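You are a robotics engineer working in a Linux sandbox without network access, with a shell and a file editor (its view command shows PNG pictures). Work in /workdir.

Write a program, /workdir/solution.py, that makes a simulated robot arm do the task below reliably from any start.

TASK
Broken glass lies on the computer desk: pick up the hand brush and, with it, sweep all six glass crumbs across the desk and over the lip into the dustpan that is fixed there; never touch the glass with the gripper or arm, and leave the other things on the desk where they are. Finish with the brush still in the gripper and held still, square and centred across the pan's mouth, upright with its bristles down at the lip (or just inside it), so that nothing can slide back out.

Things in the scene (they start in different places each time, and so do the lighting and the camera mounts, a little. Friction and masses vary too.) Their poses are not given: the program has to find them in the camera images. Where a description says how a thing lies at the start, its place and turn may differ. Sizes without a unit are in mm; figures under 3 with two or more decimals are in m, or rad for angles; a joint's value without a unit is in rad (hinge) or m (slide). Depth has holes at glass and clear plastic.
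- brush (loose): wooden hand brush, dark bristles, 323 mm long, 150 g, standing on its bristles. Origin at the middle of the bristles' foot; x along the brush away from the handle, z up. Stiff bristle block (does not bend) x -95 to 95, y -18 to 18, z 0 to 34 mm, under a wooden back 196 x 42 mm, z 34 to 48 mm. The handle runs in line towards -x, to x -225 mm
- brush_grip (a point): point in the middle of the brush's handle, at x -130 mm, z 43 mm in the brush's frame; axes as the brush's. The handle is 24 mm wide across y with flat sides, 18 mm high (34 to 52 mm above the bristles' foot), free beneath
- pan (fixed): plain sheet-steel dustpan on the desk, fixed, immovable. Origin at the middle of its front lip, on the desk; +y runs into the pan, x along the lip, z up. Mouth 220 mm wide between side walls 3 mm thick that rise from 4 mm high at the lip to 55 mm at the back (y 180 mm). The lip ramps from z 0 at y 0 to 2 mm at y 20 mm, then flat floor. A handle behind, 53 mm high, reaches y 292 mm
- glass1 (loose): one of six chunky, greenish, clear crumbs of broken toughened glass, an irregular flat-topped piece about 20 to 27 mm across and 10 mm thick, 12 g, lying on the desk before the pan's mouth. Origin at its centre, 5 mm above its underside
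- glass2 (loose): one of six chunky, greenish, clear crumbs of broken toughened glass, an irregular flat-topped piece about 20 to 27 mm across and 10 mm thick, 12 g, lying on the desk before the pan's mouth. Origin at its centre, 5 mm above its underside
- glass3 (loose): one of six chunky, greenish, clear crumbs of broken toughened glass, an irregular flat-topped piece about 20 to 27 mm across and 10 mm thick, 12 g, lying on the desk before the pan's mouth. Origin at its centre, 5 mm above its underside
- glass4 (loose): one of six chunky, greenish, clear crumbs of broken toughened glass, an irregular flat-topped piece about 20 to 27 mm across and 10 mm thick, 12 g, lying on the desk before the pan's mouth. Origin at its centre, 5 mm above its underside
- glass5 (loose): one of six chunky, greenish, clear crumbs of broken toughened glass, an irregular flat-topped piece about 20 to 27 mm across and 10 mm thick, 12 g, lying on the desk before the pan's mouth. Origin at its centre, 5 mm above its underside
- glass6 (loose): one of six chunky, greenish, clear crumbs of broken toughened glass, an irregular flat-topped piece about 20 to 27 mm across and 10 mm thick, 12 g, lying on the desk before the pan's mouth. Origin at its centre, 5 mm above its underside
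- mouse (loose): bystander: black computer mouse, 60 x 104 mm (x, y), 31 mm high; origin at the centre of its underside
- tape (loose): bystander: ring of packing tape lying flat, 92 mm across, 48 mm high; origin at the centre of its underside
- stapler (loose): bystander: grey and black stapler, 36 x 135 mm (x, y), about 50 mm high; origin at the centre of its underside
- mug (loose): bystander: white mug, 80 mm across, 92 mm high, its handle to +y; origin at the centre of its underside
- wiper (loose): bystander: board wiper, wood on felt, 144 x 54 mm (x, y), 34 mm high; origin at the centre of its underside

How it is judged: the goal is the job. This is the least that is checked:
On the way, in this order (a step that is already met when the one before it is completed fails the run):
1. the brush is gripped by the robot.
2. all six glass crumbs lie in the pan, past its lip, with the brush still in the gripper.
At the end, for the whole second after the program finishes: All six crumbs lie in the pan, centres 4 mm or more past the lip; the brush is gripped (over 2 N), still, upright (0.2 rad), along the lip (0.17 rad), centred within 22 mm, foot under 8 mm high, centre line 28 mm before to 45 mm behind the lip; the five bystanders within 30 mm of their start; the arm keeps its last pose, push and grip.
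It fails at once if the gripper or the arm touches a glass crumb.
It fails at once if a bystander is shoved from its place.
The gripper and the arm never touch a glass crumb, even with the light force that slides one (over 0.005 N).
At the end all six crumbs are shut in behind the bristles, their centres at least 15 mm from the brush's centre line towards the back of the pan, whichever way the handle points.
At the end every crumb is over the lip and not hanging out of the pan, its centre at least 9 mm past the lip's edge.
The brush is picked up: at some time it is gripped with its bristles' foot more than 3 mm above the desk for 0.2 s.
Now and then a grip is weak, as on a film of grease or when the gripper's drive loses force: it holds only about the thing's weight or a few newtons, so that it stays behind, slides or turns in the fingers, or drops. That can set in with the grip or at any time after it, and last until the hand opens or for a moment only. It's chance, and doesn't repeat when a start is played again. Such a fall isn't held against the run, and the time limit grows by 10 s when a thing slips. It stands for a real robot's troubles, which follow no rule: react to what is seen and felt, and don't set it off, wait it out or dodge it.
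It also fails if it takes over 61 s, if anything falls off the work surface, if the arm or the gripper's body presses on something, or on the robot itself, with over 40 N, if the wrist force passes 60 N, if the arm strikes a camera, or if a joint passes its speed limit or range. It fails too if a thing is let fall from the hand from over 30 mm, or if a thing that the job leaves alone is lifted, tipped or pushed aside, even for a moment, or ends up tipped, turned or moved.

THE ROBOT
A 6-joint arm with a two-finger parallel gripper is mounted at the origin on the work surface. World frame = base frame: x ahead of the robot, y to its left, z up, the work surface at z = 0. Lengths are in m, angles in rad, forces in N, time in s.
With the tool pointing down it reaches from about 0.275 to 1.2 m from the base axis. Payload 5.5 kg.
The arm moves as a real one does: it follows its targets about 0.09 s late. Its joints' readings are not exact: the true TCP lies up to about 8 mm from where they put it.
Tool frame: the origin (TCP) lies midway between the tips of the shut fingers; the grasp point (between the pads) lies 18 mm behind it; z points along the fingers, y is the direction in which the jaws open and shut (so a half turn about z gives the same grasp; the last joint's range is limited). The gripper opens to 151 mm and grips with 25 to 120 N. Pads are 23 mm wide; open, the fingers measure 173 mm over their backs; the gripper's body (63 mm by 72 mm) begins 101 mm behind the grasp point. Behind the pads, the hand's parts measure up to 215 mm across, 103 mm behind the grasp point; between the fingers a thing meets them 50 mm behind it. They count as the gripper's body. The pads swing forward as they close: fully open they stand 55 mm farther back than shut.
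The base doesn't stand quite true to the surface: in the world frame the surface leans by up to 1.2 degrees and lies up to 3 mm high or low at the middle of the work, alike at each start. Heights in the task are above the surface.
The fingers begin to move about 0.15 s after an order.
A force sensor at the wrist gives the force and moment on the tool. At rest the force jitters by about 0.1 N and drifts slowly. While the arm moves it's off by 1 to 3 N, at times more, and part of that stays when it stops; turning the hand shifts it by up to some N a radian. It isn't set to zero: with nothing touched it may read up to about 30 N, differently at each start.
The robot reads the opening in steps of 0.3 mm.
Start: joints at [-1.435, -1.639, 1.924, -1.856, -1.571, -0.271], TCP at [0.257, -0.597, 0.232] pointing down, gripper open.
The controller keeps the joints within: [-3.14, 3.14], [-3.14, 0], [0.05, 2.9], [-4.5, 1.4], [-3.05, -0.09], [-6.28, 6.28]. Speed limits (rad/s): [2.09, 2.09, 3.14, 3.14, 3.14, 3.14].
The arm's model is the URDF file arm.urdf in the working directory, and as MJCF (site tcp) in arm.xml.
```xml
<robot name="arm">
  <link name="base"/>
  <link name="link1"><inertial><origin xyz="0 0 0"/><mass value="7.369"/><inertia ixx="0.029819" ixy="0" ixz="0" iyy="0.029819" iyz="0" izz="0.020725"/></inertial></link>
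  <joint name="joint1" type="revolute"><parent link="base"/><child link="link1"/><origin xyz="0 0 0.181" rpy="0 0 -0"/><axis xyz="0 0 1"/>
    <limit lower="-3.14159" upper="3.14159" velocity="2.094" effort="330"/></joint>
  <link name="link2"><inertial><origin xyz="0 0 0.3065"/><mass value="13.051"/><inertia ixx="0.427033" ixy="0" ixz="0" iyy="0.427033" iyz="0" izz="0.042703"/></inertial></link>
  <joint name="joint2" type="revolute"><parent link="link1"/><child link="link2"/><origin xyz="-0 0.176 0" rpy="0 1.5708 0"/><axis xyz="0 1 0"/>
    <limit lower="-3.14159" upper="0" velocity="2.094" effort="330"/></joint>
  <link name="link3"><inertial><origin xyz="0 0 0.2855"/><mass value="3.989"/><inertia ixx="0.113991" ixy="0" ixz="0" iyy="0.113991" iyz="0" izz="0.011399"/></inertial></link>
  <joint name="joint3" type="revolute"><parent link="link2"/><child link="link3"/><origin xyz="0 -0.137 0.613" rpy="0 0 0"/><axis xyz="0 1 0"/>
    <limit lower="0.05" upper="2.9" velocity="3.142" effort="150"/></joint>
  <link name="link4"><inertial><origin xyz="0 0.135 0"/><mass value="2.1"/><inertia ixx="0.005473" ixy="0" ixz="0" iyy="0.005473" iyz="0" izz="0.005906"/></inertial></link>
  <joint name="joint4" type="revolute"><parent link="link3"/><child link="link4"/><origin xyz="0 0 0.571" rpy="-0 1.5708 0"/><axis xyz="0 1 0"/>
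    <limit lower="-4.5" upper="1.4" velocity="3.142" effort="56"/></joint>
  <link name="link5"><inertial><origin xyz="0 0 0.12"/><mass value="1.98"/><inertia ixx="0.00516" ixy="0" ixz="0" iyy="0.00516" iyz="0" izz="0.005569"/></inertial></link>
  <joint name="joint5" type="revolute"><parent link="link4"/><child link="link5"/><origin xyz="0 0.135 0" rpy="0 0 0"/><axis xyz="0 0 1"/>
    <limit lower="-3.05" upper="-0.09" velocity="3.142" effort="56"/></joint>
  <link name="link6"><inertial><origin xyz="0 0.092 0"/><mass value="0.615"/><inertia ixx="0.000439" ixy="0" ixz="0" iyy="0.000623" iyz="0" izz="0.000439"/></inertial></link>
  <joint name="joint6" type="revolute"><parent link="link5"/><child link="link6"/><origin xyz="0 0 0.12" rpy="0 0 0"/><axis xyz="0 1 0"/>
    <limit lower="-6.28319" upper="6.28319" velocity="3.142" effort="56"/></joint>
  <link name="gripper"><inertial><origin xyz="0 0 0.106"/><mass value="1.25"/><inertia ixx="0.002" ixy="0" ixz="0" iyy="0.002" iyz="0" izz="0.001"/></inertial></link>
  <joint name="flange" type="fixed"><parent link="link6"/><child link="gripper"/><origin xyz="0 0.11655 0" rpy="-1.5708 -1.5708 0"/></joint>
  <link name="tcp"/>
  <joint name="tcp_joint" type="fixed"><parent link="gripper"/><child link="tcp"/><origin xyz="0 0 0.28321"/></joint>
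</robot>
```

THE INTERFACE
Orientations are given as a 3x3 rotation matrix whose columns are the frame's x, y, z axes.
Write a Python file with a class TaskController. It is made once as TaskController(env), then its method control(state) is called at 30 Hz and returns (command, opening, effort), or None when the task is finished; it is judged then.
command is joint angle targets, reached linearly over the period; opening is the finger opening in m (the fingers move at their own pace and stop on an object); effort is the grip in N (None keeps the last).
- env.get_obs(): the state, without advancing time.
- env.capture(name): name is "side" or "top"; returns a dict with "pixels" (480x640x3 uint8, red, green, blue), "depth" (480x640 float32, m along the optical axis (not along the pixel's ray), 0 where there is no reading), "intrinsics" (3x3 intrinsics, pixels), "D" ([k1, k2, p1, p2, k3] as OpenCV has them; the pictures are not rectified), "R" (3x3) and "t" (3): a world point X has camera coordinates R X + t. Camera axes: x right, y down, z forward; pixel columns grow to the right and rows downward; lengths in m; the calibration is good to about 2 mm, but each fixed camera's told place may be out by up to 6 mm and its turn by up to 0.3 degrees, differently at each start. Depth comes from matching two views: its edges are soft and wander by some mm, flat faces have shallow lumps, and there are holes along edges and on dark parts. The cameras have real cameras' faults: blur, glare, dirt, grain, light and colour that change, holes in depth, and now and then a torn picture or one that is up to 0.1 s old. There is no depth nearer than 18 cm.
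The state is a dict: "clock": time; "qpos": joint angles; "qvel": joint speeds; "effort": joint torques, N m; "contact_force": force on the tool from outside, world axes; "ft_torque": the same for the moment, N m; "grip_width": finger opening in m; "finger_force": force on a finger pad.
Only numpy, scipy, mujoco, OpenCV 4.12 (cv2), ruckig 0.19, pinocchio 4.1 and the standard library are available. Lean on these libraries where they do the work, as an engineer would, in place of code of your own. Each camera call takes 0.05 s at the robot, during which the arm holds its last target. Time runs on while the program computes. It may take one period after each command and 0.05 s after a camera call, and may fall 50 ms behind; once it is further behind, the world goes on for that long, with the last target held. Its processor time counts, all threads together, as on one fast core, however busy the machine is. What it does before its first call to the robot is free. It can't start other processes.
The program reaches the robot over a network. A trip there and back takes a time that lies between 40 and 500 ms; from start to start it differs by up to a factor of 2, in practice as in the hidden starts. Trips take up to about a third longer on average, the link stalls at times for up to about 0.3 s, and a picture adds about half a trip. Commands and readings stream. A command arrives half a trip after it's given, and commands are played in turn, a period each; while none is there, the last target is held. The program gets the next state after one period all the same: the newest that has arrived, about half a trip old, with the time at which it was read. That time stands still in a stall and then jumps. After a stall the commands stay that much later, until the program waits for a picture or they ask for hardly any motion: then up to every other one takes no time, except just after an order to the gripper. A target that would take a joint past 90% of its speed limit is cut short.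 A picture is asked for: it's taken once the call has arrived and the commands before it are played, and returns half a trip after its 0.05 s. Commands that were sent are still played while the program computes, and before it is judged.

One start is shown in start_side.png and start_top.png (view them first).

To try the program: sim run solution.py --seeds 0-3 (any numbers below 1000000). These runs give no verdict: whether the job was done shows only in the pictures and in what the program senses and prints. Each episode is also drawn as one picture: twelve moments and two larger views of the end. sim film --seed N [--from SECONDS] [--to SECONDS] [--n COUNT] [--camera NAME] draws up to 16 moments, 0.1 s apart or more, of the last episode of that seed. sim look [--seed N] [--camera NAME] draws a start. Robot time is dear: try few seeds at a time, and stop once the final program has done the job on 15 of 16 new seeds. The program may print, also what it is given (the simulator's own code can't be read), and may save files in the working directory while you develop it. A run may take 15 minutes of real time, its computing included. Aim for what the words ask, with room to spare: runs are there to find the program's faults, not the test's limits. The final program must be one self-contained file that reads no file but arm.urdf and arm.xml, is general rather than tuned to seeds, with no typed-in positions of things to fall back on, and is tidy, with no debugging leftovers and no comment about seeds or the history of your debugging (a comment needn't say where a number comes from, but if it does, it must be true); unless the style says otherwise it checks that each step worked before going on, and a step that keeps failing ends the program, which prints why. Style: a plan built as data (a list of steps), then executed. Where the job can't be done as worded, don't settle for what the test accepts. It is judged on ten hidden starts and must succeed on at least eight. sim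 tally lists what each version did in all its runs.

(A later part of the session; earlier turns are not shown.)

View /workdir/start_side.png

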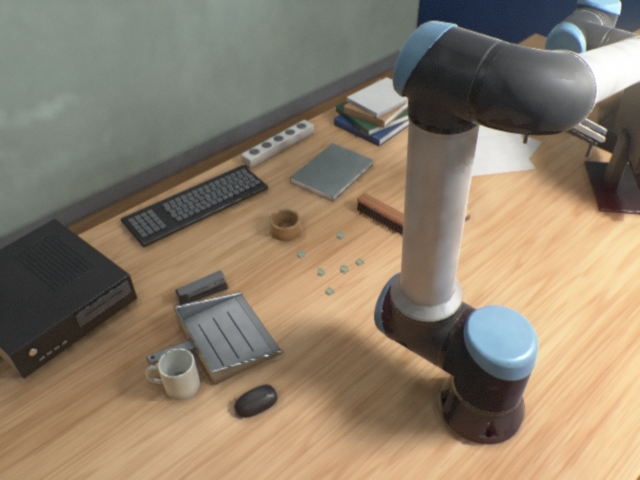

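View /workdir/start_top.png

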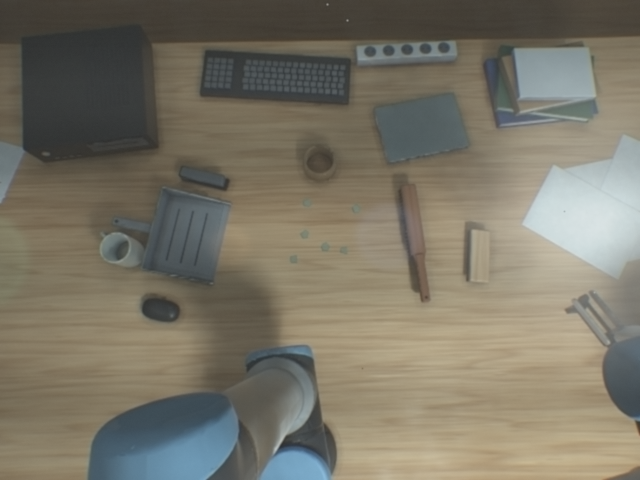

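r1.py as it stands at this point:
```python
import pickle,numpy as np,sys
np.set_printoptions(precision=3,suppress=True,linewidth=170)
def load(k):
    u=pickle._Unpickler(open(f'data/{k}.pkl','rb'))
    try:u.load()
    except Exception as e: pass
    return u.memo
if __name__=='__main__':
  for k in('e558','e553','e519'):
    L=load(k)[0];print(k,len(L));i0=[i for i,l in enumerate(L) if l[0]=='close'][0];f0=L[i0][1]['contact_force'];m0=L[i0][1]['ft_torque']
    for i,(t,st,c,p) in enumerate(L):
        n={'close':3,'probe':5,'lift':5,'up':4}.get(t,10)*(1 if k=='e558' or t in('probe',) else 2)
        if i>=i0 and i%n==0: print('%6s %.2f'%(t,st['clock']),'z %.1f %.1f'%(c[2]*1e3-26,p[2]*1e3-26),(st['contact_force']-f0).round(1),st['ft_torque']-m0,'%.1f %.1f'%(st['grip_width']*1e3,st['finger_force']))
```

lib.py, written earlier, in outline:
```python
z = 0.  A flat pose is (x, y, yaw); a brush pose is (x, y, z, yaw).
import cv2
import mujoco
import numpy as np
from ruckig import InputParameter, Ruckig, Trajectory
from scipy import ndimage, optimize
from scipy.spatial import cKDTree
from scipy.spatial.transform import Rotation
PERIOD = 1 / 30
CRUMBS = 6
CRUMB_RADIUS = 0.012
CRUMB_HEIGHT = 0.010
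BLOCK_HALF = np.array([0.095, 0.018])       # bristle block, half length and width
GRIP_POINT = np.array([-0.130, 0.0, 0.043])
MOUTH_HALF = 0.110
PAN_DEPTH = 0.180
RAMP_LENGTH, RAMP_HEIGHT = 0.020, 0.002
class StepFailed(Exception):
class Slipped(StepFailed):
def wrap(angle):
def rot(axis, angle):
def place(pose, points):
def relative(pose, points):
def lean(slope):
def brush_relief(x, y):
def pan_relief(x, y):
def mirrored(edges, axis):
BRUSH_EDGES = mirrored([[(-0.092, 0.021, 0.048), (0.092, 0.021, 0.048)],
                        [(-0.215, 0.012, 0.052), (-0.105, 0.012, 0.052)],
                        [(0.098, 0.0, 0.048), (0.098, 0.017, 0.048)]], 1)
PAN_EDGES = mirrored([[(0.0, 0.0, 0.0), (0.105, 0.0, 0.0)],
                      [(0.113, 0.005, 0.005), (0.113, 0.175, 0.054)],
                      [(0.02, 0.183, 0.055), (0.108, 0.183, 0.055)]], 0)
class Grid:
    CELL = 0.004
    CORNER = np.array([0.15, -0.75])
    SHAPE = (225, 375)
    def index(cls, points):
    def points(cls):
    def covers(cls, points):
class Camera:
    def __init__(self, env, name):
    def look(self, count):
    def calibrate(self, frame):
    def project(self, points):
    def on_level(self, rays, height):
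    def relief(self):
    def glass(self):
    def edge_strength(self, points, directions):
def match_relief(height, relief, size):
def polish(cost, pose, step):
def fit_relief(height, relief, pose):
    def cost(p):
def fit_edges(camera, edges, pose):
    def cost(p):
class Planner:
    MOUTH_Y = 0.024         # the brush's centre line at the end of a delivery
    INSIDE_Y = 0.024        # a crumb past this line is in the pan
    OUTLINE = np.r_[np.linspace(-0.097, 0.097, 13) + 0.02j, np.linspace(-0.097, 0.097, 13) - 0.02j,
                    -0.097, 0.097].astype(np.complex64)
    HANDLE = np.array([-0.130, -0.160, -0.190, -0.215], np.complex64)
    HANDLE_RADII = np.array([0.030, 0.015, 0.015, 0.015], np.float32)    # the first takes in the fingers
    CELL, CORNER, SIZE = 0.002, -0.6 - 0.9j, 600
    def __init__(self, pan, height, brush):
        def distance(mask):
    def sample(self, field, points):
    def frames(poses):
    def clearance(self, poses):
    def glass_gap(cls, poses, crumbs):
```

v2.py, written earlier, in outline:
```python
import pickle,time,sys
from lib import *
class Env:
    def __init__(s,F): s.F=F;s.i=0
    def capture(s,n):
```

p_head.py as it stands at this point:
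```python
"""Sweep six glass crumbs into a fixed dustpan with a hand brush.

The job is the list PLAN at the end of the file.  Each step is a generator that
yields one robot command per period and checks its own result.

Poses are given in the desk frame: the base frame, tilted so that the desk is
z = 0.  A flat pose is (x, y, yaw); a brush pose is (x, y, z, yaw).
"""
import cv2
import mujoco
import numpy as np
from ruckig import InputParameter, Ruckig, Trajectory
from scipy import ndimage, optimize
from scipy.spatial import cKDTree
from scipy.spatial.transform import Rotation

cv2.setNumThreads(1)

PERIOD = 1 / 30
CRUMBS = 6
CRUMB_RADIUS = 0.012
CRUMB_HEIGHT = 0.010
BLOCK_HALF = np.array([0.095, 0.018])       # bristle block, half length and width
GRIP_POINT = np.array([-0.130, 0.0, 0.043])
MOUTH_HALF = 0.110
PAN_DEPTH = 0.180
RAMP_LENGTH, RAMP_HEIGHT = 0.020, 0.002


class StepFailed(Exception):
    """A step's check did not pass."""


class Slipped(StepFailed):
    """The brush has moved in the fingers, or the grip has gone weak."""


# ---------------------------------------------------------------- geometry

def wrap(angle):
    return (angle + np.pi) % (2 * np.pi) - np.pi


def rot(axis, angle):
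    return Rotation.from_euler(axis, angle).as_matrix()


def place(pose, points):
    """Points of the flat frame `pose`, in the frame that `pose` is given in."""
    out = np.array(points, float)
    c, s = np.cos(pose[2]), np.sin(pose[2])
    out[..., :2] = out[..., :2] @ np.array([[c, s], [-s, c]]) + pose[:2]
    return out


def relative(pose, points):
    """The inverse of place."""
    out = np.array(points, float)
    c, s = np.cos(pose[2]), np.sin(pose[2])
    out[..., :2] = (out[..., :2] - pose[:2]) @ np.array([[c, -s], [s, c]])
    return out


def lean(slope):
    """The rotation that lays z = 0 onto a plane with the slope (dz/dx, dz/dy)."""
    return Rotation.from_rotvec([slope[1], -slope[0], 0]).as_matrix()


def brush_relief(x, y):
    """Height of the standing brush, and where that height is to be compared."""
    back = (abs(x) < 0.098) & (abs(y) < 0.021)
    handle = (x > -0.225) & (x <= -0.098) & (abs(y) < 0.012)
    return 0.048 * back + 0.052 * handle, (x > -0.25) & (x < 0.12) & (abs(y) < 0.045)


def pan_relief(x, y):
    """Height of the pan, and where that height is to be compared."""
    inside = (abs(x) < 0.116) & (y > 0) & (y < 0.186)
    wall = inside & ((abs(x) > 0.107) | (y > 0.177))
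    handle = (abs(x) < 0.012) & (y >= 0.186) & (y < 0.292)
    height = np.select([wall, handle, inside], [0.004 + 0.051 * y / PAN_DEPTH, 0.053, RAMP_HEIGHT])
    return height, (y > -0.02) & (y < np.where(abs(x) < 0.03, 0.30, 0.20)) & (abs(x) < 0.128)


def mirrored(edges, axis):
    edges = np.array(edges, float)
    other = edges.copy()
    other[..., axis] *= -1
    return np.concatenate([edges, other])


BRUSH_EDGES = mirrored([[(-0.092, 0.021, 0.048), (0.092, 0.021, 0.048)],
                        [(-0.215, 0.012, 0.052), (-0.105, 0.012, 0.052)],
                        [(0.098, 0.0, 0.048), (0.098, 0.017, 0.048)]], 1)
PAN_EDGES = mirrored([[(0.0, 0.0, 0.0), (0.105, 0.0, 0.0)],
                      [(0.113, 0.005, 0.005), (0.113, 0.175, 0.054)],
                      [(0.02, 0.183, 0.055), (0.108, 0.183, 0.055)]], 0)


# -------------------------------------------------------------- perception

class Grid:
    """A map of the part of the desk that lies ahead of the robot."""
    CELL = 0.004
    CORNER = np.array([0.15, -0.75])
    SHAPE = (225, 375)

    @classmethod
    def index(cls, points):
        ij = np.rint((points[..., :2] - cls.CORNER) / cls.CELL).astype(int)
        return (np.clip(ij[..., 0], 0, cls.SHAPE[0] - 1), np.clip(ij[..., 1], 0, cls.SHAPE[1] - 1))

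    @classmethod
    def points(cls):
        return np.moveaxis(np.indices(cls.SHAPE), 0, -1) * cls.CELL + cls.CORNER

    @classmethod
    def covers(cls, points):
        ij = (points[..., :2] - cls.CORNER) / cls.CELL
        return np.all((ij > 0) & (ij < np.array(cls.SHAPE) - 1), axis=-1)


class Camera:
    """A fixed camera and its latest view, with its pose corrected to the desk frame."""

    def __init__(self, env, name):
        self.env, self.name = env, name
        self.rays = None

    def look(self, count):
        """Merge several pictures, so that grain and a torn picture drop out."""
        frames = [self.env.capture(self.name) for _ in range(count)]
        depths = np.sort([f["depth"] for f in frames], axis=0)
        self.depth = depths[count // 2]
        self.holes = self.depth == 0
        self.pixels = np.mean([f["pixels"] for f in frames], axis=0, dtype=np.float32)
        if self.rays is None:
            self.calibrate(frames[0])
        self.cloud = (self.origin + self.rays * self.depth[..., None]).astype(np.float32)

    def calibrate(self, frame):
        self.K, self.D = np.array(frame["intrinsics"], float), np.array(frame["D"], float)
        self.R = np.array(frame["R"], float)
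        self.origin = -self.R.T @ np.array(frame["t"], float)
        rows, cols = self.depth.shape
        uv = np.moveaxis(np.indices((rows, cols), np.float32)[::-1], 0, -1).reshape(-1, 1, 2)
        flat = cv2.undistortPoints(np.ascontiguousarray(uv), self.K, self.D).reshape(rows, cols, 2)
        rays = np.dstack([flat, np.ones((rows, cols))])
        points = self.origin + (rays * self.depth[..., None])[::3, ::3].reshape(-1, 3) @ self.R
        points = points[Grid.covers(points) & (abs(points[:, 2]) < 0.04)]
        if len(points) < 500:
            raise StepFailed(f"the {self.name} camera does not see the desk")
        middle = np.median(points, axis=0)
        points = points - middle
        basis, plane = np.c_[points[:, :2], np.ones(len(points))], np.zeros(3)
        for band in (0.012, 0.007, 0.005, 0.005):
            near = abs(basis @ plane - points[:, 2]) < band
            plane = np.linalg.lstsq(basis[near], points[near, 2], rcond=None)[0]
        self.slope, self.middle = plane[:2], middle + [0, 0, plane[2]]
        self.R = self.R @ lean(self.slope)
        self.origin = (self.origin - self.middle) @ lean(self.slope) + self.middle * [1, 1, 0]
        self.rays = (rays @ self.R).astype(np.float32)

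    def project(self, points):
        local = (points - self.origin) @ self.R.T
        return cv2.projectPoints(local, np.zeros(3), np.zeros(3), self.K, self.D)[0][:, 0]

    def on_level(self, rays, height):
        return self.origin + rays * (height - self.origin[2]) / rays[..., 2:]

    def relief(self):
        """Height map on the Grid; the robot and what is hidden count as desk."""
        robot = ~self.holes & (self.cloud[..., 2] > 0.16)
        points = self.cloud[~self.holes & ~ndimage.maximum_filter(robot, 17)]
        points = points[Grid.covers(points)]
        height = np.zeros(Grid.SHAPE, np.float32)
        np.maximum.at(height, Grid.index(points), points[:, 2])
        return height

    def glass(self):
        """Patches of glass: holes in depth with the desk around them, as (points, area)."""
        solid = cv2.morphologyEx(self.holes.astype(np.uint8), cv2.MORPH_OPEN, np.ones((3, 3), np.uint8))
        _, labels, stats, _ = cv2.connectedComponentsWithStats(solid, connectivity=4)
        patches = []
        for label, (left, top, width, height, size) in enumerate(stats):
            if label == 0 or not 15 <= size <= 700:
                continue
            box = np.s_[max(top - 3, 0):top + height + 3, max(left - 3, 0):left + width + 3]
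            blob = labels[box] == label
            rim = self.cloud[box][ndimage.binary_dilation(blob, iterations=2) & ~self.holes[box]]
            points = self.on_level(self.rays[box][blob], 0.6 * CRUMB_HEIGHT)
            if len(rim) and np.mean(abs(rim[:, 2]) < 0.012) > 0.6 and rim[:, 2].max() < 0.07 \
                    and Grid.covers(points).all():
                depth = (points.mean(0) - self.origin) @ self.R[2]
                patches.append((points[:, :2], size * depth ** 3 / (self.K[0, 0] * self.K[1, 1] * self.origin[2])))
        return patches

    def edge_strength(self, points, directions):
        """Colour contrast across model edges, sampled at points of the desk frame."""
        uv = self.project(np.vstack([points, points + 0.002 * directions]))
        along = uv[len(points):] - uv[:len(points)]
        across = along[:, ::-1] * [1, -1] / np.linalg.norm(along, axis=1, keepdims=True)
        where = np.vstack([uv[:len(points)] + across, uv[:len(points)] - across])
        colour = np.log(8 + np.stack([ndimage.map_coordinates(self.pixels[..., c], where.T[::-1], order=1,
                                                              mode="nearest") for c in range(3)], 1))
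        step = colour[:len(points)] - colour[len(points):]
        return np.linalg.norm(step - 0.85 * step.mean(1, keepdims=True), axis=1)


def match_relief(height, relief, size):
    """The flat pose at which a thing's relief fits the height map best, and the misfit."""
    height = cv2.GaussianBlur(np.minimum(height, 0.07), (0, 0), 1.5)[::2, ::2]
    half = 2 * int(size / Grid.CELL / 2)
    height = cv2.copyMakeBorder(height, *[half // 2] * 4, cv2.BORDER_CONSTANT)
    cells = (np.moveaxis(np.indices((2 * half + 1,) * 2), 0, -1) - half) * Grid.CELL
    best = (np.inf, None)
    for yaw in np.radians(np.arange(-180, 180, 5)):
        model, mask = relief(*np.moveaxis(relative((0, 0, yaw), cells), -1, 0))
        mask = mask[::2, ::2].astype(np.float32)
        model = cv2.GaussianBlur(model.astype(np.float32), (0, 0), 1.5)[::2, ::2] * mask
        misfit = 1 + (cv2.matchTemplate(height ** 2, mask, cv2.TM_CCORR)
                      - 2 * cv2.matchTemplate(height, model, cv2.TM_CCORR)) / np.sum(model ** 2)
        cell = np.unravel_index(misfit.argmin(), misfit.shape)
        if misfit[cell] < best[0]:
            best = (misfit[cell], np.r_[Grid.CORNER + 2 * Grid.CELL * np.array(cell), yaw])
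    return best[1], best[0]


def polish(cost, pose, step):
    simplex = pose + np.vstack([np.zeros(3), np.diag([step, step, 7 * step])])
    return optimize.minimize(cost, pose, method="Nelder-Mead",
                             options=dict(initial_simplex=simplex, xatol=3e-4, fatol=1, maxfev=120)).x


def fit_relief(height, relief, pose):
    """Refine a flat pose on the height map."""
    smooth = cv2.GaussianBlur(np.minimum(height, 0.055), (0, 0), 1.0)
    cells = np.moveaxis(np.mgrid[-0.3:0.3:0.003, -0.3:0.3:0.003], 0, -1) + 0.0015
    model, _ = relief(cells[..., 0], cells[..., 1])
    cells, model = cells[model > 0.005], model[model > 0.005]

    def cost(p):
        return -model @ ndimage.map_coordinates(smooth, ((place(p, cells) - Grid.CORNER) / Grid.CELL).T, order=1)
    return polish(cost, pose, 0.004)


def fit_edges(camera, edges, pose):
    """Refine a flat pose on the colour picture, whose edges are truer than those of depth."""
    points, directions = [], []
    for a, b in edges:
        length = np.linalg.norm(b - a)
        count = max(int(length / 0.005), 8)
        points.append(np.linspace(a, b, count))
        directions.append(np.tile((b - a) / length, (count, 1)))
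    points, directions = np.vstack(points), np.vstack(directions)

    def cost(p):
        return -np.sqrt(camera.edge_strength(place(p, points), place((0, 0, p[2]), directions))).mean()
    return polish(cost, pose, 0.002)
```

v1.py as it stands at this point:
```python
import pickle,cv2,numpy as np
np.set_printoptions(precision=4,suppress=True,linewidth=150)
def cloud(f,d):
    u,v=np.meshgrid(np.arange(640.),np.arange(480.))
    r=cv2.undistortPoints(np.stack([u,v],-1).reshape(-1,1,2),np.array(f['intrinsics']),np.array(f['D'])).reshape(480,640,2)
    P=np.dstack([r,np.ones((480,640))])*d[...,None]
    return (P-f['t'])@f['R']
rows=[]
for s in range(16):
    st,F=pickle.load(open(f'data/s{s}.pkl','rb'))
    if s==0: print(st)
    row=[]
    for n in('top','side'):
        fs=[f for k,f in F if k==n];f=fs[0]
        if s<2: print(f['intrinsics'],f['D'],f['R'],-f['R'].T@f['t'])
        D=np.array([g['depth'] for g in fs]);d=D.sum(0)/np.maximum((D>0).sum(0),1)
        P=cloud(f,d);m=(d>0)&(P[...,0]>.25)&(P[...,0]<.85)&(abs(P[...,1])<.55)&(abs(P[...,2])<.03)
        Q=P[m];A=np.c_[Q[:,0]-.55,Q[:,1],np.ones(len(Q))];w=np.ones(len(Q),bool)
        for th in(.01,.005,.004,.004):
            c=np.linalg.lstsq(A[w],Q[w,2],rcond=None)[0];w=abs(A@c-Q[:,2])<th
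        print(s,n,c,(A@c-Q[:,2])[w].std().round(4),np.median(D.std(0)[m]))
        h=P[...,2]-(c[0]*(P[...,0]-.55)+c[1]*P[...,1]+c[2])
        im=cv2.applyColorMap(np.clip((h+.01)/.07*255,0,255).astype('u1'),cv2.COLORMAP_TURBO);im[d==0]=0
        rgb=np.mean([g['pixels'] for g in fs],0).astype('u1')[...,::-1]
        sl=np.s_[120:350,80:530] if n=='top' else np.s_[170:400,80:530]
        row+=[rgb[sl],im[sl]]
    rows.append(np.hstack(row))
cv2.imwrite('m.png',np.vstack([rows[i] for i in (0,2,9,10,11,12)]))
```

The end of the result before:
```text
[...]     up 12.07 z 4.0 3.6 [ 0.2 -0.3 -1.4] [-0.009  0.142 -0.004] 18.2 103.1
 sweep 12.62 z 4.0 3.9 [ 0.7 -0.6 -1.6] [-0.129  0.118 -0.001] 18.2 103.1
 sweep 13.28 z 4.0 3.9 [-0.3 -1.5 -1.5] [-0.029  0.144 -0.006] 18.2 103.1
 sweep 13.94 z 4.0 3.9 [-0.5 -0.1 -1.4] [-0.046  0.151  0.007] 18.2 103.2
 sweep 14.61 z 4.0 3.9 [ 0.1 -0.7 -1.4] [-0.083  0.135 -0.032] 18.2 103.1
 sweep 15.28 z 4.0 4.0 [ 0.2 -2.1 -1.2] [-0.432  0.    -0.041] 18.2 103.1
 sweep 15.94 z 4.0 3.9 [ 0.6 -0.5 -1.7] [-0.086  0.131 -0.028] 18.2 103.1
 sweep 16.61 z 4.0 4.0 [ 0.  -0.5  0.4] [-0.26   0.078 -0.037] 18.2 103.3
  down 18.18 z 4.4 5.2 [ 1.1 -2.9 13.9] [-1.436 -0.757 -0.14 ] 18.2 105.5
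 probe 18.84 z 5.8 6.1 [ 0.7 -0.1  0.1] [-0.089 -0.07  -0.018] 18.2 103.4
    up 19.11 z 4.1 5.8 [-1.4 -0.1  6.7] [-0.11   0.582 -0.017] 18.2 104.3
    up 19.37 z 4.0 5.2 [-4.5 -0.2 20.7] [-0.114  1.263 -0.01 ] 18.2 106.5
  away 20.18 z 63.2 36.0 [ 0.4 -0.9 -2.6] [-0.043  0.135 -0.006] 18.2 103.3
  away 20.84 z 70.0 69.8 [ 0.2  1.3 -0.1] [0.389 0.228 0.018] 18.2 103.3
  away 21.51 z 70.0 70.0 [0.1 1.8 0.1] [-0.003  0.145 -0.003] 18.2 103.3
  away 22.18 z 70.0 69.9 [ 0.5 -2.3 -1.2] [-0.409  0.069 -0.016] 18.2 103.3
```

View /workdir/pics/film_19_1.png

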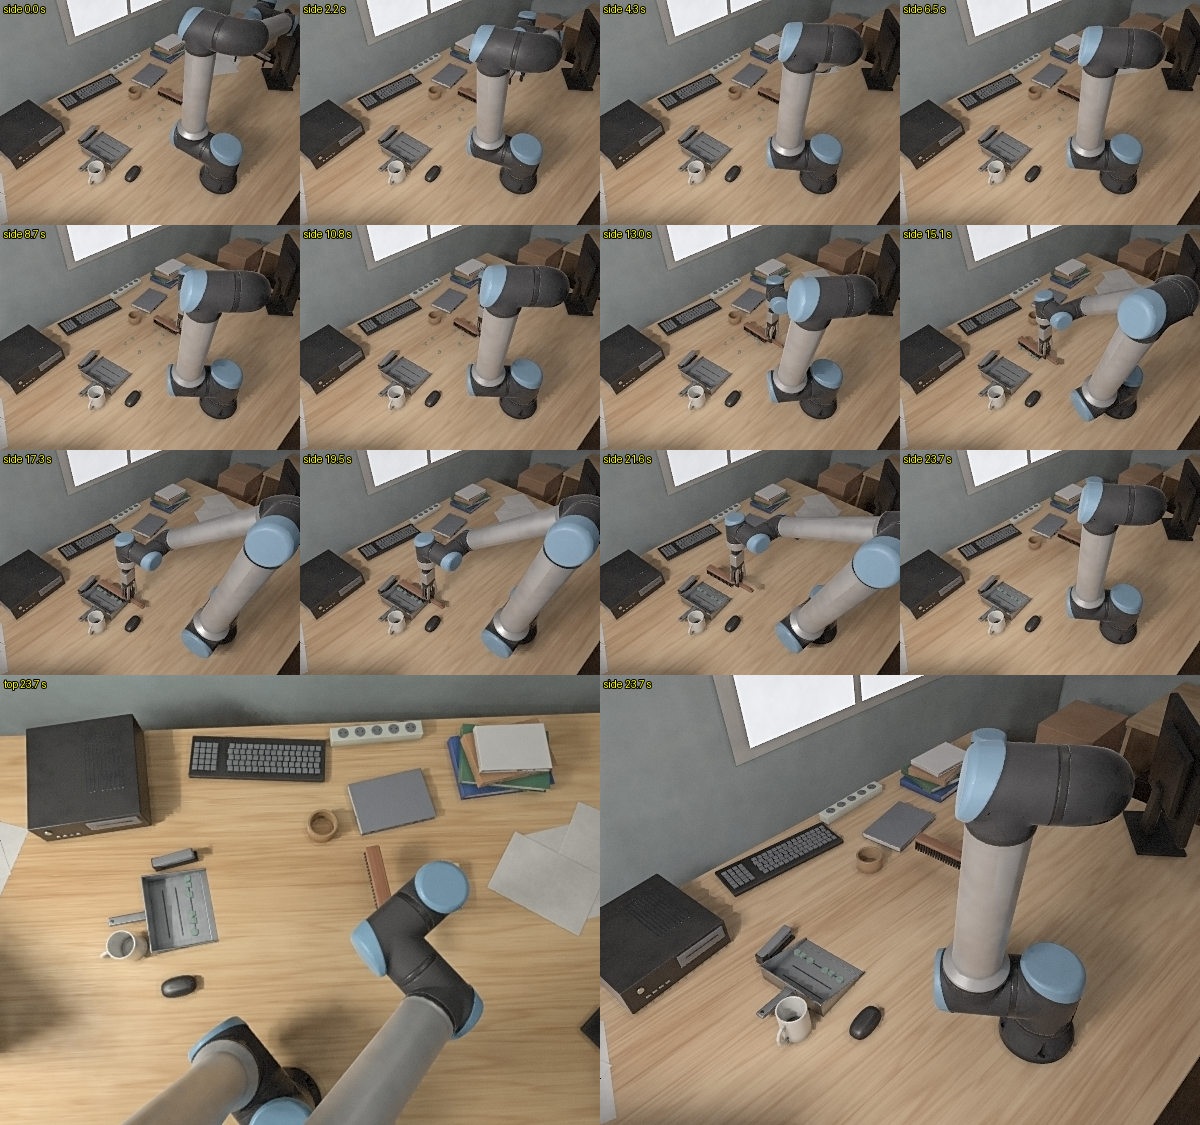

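```bash
cd /workdir; cat > r2.py <<'E'
from r1 import *
from lib import *
from v2 import draw
rows=[];keep=[]
for k in('e558','e553','e519'):
    M=load(k);V=[v for v in M.values() if isinstance(v,tuple) and len(v)==3 and isinstance(v[0],str) and v[0] in('lift','carry','sweep','away')]
    print([v[0] for v in V]);row=[];row2=[]
    for tag,b,cs in V:
        for d in cs:
            c=Camera(None,'');vars(c).update(d)
            if (tag,c.name) in(('lift','side'),('carry','top')):continue
            E=BRUSH_EDGES+[0,0,b[3]-.001]
            row.append(draw(c,[(E,b[:3])],b[:2],r=55,k=4))
            im=cv2.applyColorMap(np.clip((c.cloud[...,2]+.01)/.11*255,0,255).astype('u1'),cv2.COLORMAP_TURBO);im[c.holes]=0;c.pixels=im[...,::-1]
            row2.append(draw(c,[(E,b[:3])],b[:2],r=55,k=4))
    rows+=[np.hstack(row+[row[0]*0]*(4-len(row))),np.hstack(row2+[row[0]*0]*(4-len(row)))];keep.append(V)
pickle.dump(keep,open('data/views.pkl','wb'))
cv2.imwrite('m.png',np.vstack(rows[2:]))
E
python r2.py
```

View /workdir/m.png

View /workdir/pics/film_19_3.png

```text
['lift', 'carry', 'sweep']
['lift', 'carry', 'sweep']
['lift', 'carry', 'sweep']
```

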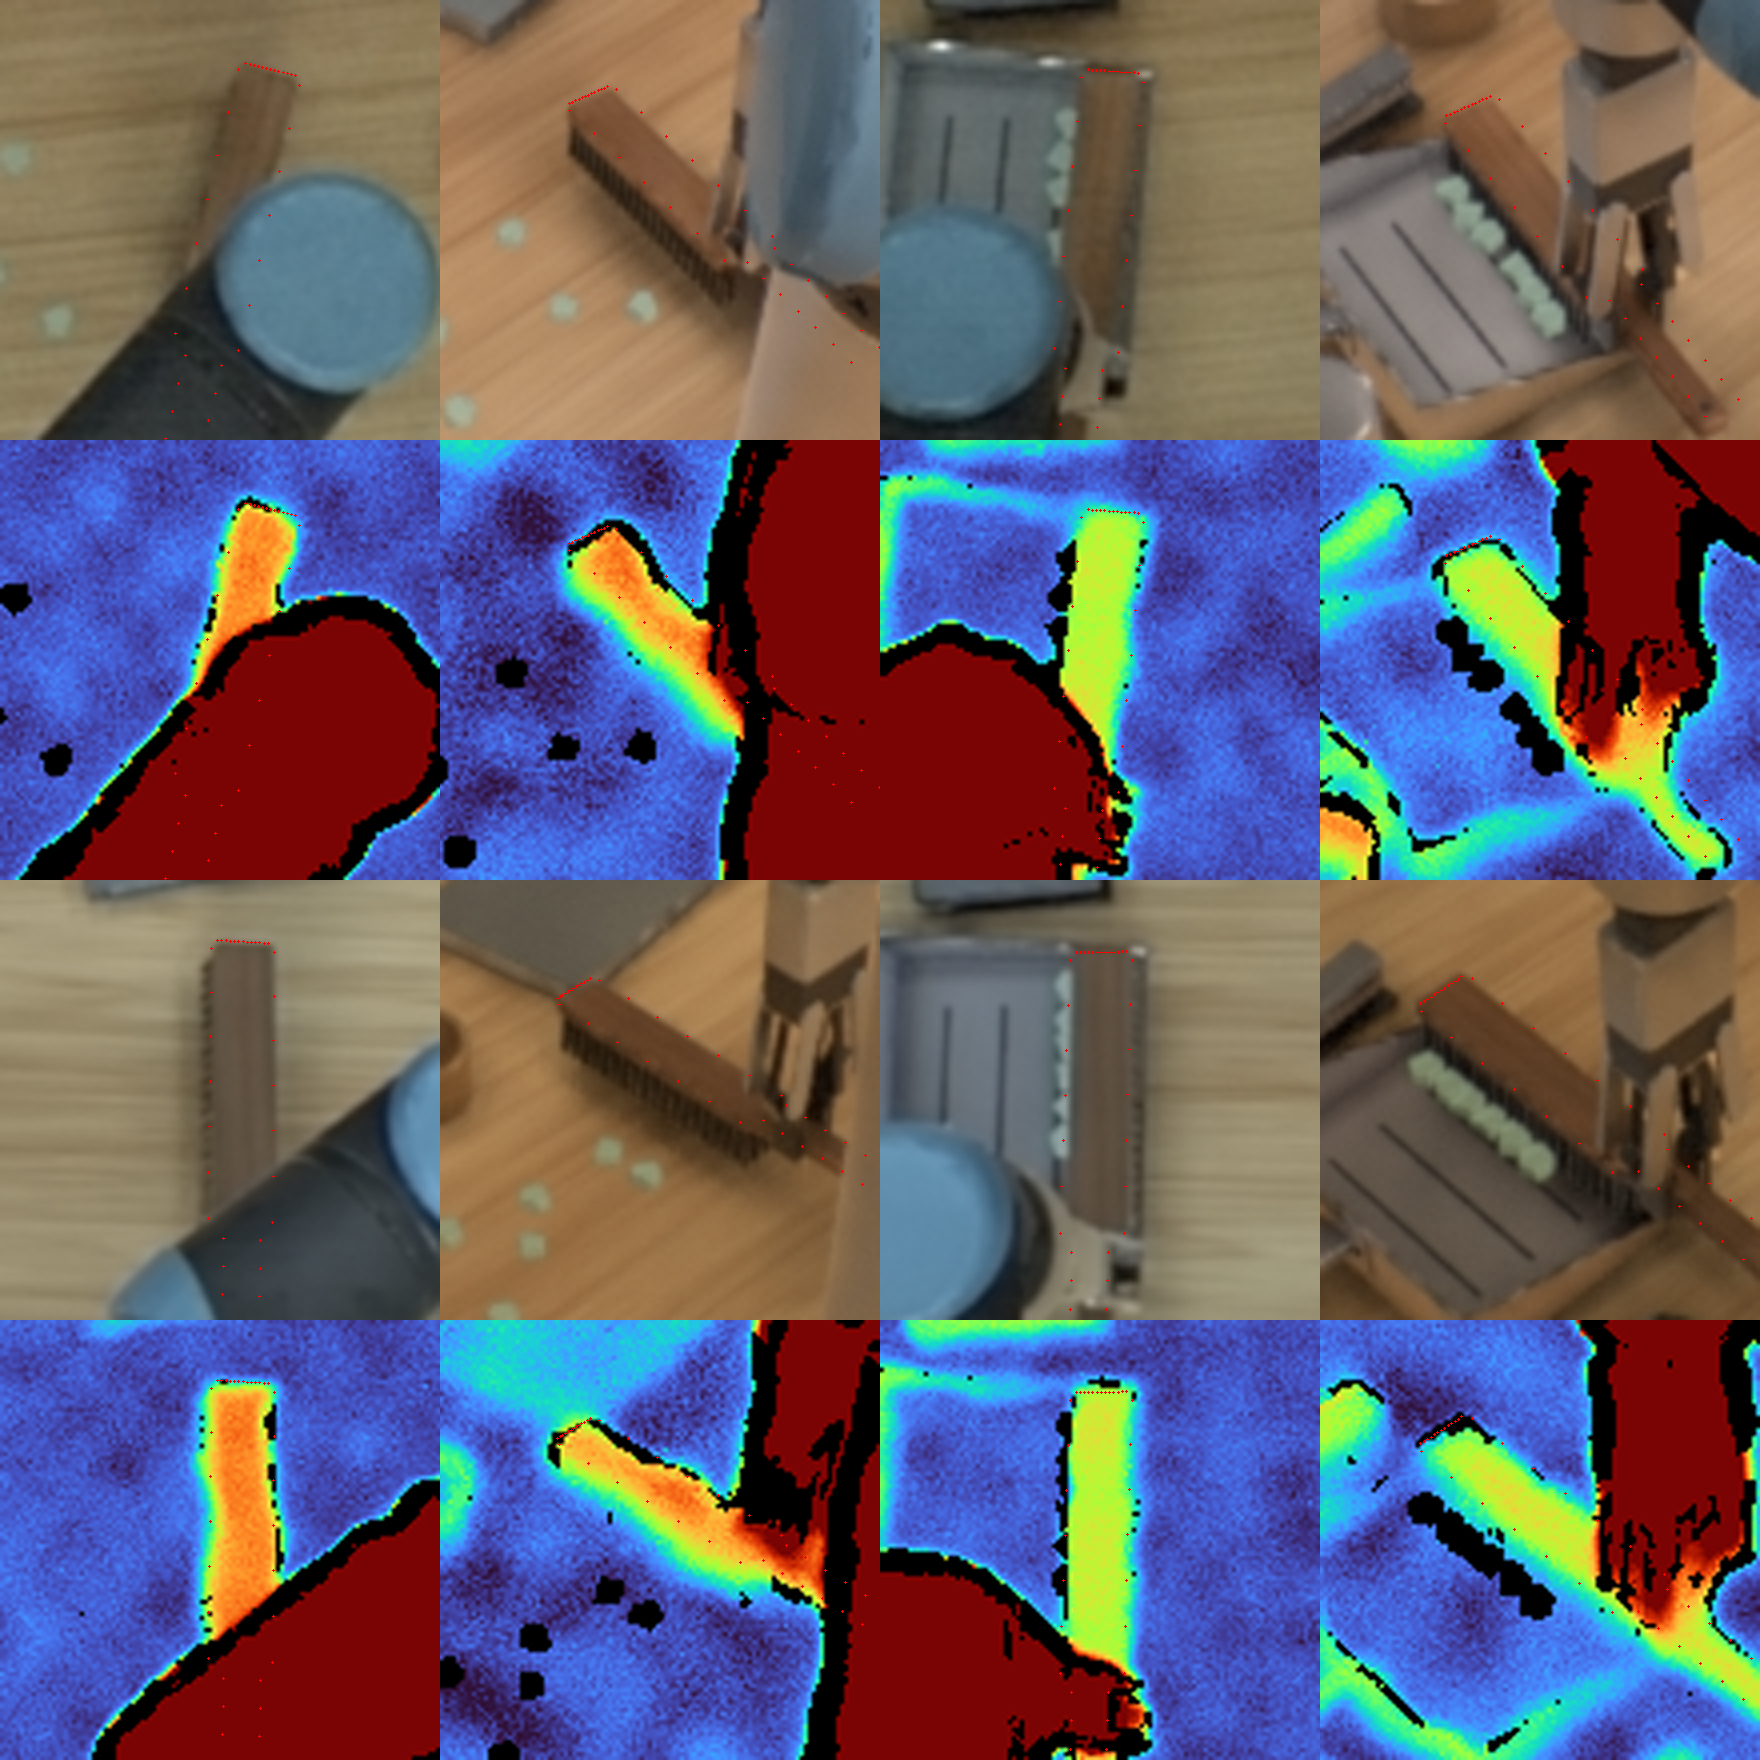

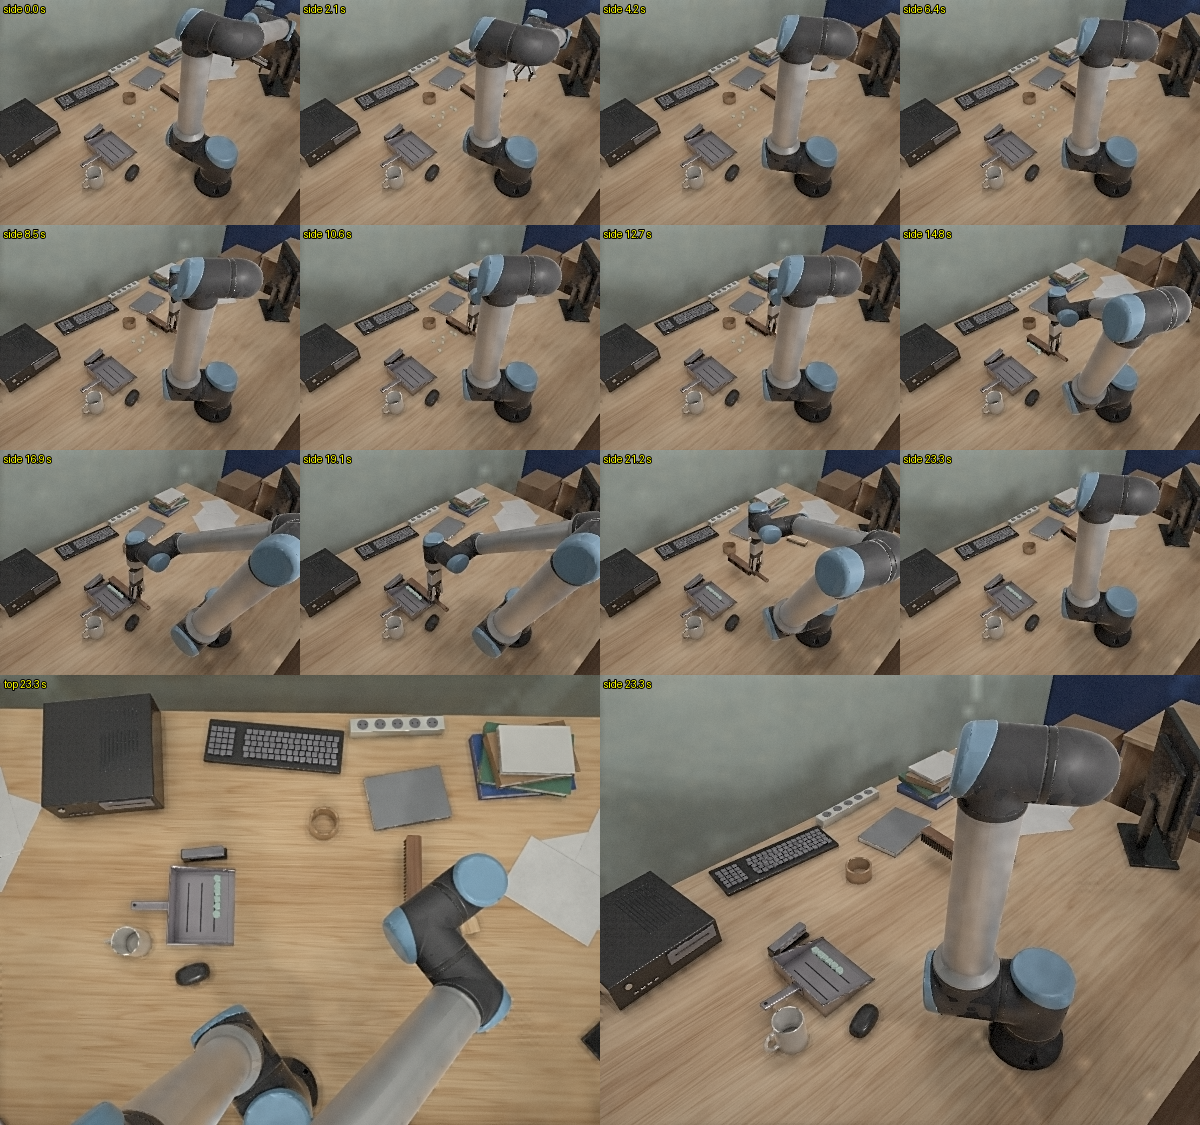

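```bash
cd /workdir; rm data/e5*.pkl; python - <<'E'
s=open('p_head.py').read()
s=s.replace("GRIP_POINT = np.array([-0.130, 0.0, 0.043])\n","BACK_HEIGHT = 0.048\nTCP_ON_BRUSH = np.array([-0.142, 0.0, 0.029])   # keeps the fingers outside the pan's side wall\n")
s=s.replace("(0.095, 0.018])       #","(0.095, 0.018])           #")
a=s.index("    def glass(self):");b=s.index("    def edge_strength")
s=s[:a]+'''    def shift(self, offset):
        self.origin[:2] += offset
        self.cloud[..., :2] += offset

    def glass(self):
        """Patches of glass, as (points, area): greenish holes in depth with the desk around them."""
        solid = cv2.morphologyEx(self.holes.astype(np.uint8), cv2.MORPH_OPEN, np.ones((3, 3), np.uint8))
        _, labels, stats, _ = cv2.connectedComponentsWithStats(solid, connectivity=4)
        patches = []
        for label, (left, top, width, height, size) in enumerate(stats):
            if label == 0 or not 15 <= size <= 700:
                continue
            box = np.s_[max(top - 3, 0):top + height + 3, max(left - 3, 0):left + width + 3]
            blob = labels[box] == label
            rim = ndimage.binary_dilation(blob, iterations=3) & ~self.holes[box]
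            desk = rim & (abs(self.cloud[box][..., 2]) < 0.012)
            points = self.on_level(self.rays[box][blob], 0.6 * CRUMB_HEIGHT)
            if desk.sum() <= 0.4 * rim.sum() or not Grid.covers(points).all():
                continue
            tint = np.log((1 + self.pixels[box][blob].mean(0)) / (1 + self.pixels[box][desk].mean(0)))
            if tint @ [-0.7, 1, -0.3] < 0.025:
                continue
            sight = points.mean(0) - self.origin
            area = size * (sight @ self.R[2]) ** 3 / (self.K[0, 0] * self.K[1, 1] * -sight[2])
            flanks = 0.75 * np.hypot(*sight[:2]) / -sight[2]      # a slanting view takes in the crumbs' sides
            patches.append((points[:, :2], area / (1 + flanks)))
        return patches

    def heights_at(self, points):
        """Height of what is seen in the direction of each point; nan at holes."""
        cols, rows = np.rint(self.project(points)).astype(int).T
        pixel = rows.clip(0, self.holes.shape[0] - 1), cols.clip(0, self.holes.shape[1] - 1)
        return np.where(self.holes[pixel], np.nan, self.cloud[pixel][:, 2])

'''+s[b:]
s+='''
def split_patches(patches, crumb_area):
    """Centres of the single crumbs that the patches of glass are made of."""
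    centres = [np.empty((0, 2))]
    for points, area in patches:
        count = round(area / crumb_area)
        if count:
            length = np.linalg.svd(points - points.mean(0), full_matrices=False)[2][0]
            guess = [part.mean(0) for part in np.array_split(points[np.argsort(points @ length)], count)]
            centres.append(kmeans2(points, np.array(guess), minit="matrix")[0])
    return np.vstack(centres)


def track_brush(cameras, pose, lift):
    """Where the back of a partly hidden brush is seen, against where it is expected.

    Returns its flat offset and how far its far half droops, or None if too little of it is in view.
    """
    level = lift + BACK_HEIGHT
    step, reach = 0.002, 9
    x, y = step * np.mgrid[-63:64, -26:27]
    cells = place(pose, np.stack([x, y, np.full(x.shape, level)], -1).reshape(-1, 3))
    votes, drops = np.zeros(x.shape, np.float32), []
    for camera in cameras:
        drop = level - camera.heights_at(cells).reshape(x.shape)
        drop[ndimage.maximum_filter(drop < -0.03, 15)] = np.nan
        drops.append(drop[(x > 0.02) & (x < 0.08) & (abs(y) < 0.008)])
        sight = relative(pose, camera.origin)
        flanks = [(sight[0], x), (sight[1], y)]
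        vote = np.clip(2 - 4 * drop / level, -1, 1)
        for (towards, coordinate), start in zip(flanks, (0.07, 0.0)):
            if abs(towards) > 0.3 * sight[2]:
                facing = coordinate * np.sign(towards) > start
                vote[facing] = np.clip(1.7 - drop[facing] / 0.005, -1, 1)
        votes += np.nan_to_num(vote)
    drops = np.concatenate(drops)
    if np.isfinite(drops).sum() < 40:
        return None
    back = ((abs(x) < 0.099) & (abs(y) < 0.021))[reach:-reach, reach:-reach].astype(np.float32)
    votes[x < -0.075] = 0
    fit = cv2.matchTemplate(votes, back, cv2.TM_CCORR)
    weights = np.exp((fit - fit.max()) / 10)
    offset = step * (np.array(ndimage.center_of_mass(weights)) - reach)
    return place((0, 0, pose[2]), offset), np.nanmedian(drops)

'''
s=s.replace("from scipy.spatial import cKD","from scipy.cluster.vq import kmeans2\nfrom scipy.spatial import cKD")
open('p_head.py','w').write(s)
E
cat p_head.py p_plan.py p_arm.py | sed 's/            if tint @/            if 0: print("tint",size,round(tint@[-.7,1,-.3],3))\n&/' > lib.py
cat > r3.py <<'E'
from lib import *
import pickle,time
from v2 import Env
for V in pickle.load(open('data/views.pkl','rb')):
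    for tag,b,cs in V:
        C=[]
        for d in cs:
            c=Camera(None,'');vars(c).update(d);C.append(c)
        print(tag,[(np.array([a for _,a in c.glass()])*1e6).round().astype(int).tolist() for c in C],[round(sum(a for _,a in c.glass())*1e6) for c in C])
        o=[]
        for cams,d in((C,(0,0)),(C,(.008,-.008)),(C,(-.008,.008)),(C[:1],(0,0)),(C[1:],(0,0))):
            t=time.time();r=track_brush(cams,b[:3]+[*d,0],b[3]-.001);o.append(None if r is None else np.r_[r[0]+d,r[1]]*1e3)
        print('    ',*o,time.time()-t)
for s in range(16):
    st,F=pickle.load(open(f'data/s{s}.pkl','rb'));e=Env(F);C=[Camera(e,'top'),Camera(e,'side')]
    for c in C:c.look(3)
    print(s,[(len(c.glass()),round(sum(a for _,a in c.glass())*1e6)) for c in C])
E
python r3.py; sed -i 's/if 0: print/if 1: print/' lib.py; python r3.py | grep tint | awk '{print $3}' | sort -n | tr '\n' ' '
```

```text
lift [[295, 259, 300, 299, 258, 343], [316, 312, 317, 253, 301, 266]] [1754, 1765]
     [-4.2  3.2 -1. ] [-4.   2.6  2.8] [-3.7  2.7  0.1] [-2.1  3.1 -2.8] [-13.7   1.7   1. ] 0.0031914710998535156
carry [[295, 259, 300, 299, 258, 343], [316, 312, 317, 253, 301, 266]] [1754, 1765]
     [-5.8  4.   0.4] [-5.8  4.5  5.4] [-5.9  4.1 -0.4] [-4.8  3.7 -0.4] [-8.2  4.7  2.8] 0.0033431053161621094
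sweep [[], [569, 301, 560, 344]] [0, 1774]
     [ 0.3  6.1 -3.4] [-0.2  5.   0.7] [ 0.3  5.3 -2.9] [-0.3  6.4 -0.6] [ 1.8  4.1 -7.4] 0.0032303333282470703
lift [[269, 297, 317, 216, 363, 309], [327, 293, 274, 261, 318, 332]] [1771, 1806]
     [-3.6  3.4  2.8] [-3.7  3.1  4.9] [-3.2  3.   1.8] [-0.9  2.6  0.9] [-10.4   4.5   5.8] 0.003680706024169922
carry [[269, 297, 317, 216, 363, 309], [327, 293, 274, 261, 318, 332]] [1771, 1806]
     [-1.5  0.2  1. ] [-1.6 -0.2  0.5] [-1.6 -0.4  2. ] [ 0.1 -0.5  1.1] [-5.1  1.   0.5] 0.0036439895629882812
sweep [[], [896, 823]] [0, 1718]
     [-0.9  2.4  0.2] [-1.2  2.5  1.8] [-0.9  2.7  0.2] [0.7 2.2 1.5] [-6.7  3.6 -0.9] 0.0035767555236816406
lift [[323, 322, 292, 257, 293, 365], [274, 309, 302, 298, 250, 330]] [1852, 1762]
     [-4.6 -0.5  1.1] [-4.6 -0.7  5.4] [-4.4 -0.2  1.3] [-3.1  1.6 -0.6] [-11.2  -2.8   3.3] 0.0033888816833496094
carry [[323, 322, 292, 257, 293, 365], [274, 309, 302, 298, 250, 330, 64]] [1852, 1826]
     [-1.8 -1.8  3.9] [-1.6 -1.8  5. ] [-1.  -1.8  4.8] [-1.7 -1.8  2. ] [-4.2 -1.3  7.6] 0.003534555435180664
sweep [[], [1657]] [0, 1657]
     [ 2.5 -1.8 -0.4] [ 2.4 -1.8  2.2] [ 2.7 -1.7  0.1] [ 4.3 -1.9 -0.2] [-13.5  -0.8  -0.9] 0.0036270618438720703
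0 [(5, 1514), (6, 1821)]
1 [(6, 1754), (6, 1766)]
2 [(6, 1771), (6, 1806)]
3 [(6, 1852), (6, 1761)]
4 [(6, 1833), (6, 1804)]
5 [(6, 1824), (6, 1738)]
6 [(6, 1893), (6, 1789)]
7 [(6, 1880), (7, 1928)]
8 [(6, 1864), (6, 1780)]
9 [(5, 1507), (7, 2048)]
10 [(6, 1883), (6, 1776)]
11 [(6, 1816), (6, 1810)]
12 [(6, 1875), (7, 2186)]
13 [(6, 1833), (6, 1840)]
14 [(6, 1777), (6, 1833)]
15 [(6, 1815), (6, 1804)]
-0.069 -0.069 -0.05 -0.05 -0.047 -0.047 -0.047 -0.047 -0.043 -0.043 -0.04 -0.04 -0.037 -0.037 -0.037 -0.037 -0.018 -0.018 -0.016 -0.016 -0.016 -0.016 -0.016 -0.016 -0.015 -0.015 -0.011 -0.011 -0.011 -0.011 -0.01 -0.01 -0.009 -0.009 -0.009 -0.009 -0.006 -0.006 -0.005 -0.005 -0.004 -0.004 -0.004 -0.004 -0.003 -0.003 -0.002 -0.002 -0.002 -0.002 -0.002 -0.002 -0.0 -0.0 0.004 0.004 0.008 0.008 0.008 0.008 0.011 0.011 0.012 0.012 0.016 0.016 0.022 0.022 0.022 0.022 0.023 0.023 0.026 0.026 0.028 0.028 0.029 0.029 0.029 0.029 0.03 0.03 0.03 0.03 0.031 0.031 0.032 0.032 0.032 0.032 0.032 0.032 0.033 0.033 0.033 0.033 0.033 0.033 0.033 0.033 0.033 0.033 0.033 0.033 0.033 0.033 0.034 0.034 0.034 0.034 0.034 0.034 0.034 0.034 0.034 0.034 0.034 0.034 0.034 0.034 0.034 0.034 0.034 0.034 0.034 0.034 0.035 0.035 0.035 0.035 0.035 0.035 0.036 0.036 0.036 0.036 0.036 0.036 0.036 0.036 0.036 0.036 0.036 0.036 0.036 0.036 0.036 0.036 0.036 0.036 0.036 0.036 0.036 0.036 0.036 0.036 0.037 0.037 0.037 0.037 0.037 0.037 0.037 0.037 0.037 0.037 0.037 0.037 0.037 0.037 0.037 0.037 0.038 0.038 0.038 0.038 0.038 0.038 0.038 0.038 0.038 0.038 0.038 0.038 0.038 0.038 0.038 0.038 0.038 0.038 0.038 0.038 0.038 0.038 0.038 0.038 0.038 0.038 0.038 0.038 0.039 0.039 0.039 0.039 0.039 0.039 0.039 0.039 0.039 0.039 0.039 0.039 0.04 0.04 0.04 0.04 0.04 0.04 0.04 0.04 0.04 0.04 0.04 0.04 0.04 0.04 0.04 0.04 0.04 0.04 0.04 0.04 0.04 0.04 0.041 0.041 0.041 0.041 0.041 0.041 0.041 0.041 0.041 0.041 0.041 0.041 0.041 0.041 0.041 0.041 0.041 0.041 0.041 0.041 0.041 0.041 0.041 0.041 0.041 0.041 0.041 0.041 0.042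 0.042 0.042 0.042 0.042 0.042 0.042 0.042 0.042 0.042 0.042 0.042 0.042 0.042 0.042 0.042 0.043 0.043 0.043 0.043 0.043 0.043 0.043 0.043 0.043 0.043 0.043 0.043 0.043 0.043 0.044 0.044 0.044 0.044 0.044 0.044 0.044 0.044 0.044 0.044 0.044 0.044 0.045 0.045 0.045 0.045 0.045 0.045 0.046 0.046 0.046 0.046 0.046 0.046 0.046 0.046 0.046 0.046 0.047 0.047 0.047 0.047 0.047 0.047 0.047 0.047 0.049 0.049 0.051 0.051 0.051 0.051 0.054 0.054 0.057 0.057 0.06 0.06 0.067 0.067 0.067 0.067 0.068 0.068 0.068 0.068 0.068 0.068 0.069 0.069 0.069 0.069 0.071 0.071 0.071 0.071 0.075 0.075 0.075 0.075 0.076 0.076 0.077 0.077 0.078 0.078 0.078 0.078 0.078 0.078 0.078 0.078 0.078 0.078 0.078 0.078 0.079 0.079 0.079 0.079 0.079 0.079 0.08 0.08 0.081 0.081 0.081 0.081 0.081 0.081 0.082 0.082 0.082 0.082 0.082 0.082 0.082 0.082 0.083 0.083 0.083 0.083 0.083 0.083 0.084 0.084 0.084 0.084 0.084 0.084 0.084 0.084 0.084 0.084 0.084 0.084 0.084 0.084 0.085 0.085 0.085 0.085 0.085 0.085 0.085 0.085 0.085 0.085 0.085 0.085 0.086 0.086 0.086 0.086 0.086 0.086 0.087 0.087 0.087 0.087 0.087 0.087 0.089 0.089 0.09 0.09 0.09 0.09 0.091 0.091 0.091 0.091 0.091 0.091 0.091 0.091 0.091 0.091 0.091 0.091 0.091 0.091 0.091 0.091 0.091 0.091 0.092 0.092 0.092 0.092 0.093 0.093 0.093 0.093 0.093 0.093 0.094 0.094 0.094 0.094 0.094 0.094 0.094 0.094 0.094 0.094 0.094 0.094 0.094 0.094 0.095 0.095 0.095 0.095 0.095 0.095 0.095 0.095 0.095 0.095 0.096 0.096 0.096 0.096 0.096 0.096 0.096 0.096 0.097 0.097 0.097 0.097 0.097 0.097 0.097 0.097 0.097 0.097 0.097 0.097 0.097 0.097 0.097 0.097 0.097 0.097 0.097 0.097 0.097 0.097 0.097 0.097 0.098 0.098 0.098 0.098 0.098 0.098 0.098 0.098 0.098 0.098 0.098 0.098 0.099 0.099 0.1 0.1 0.1 0.1 0.1 0.1 0.1 0.1 0.1 0.1 0.101 0.101 0.101 0.101 0.101 0.101 0.102 0.102 0.102 0.102 0.102 0.102 0.102 0.102 0.103 0.103 0.103 0.103 0.103 0.103 0.104 0.104 0.105 0.105 0.105 0.105 0.105 0.105 0.105 0.105 0.106 0.106 0.106 0.106 0.106 0.106 0.107 0.107 0.107 0.107 0.11 0.11 0.111 0.111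 0.111 0.111 0.112 0.112 0.112 0.112 0.113 0.113 0.113 0.113 0.114 0.114 0.116 0.116 0.121 0.121
```

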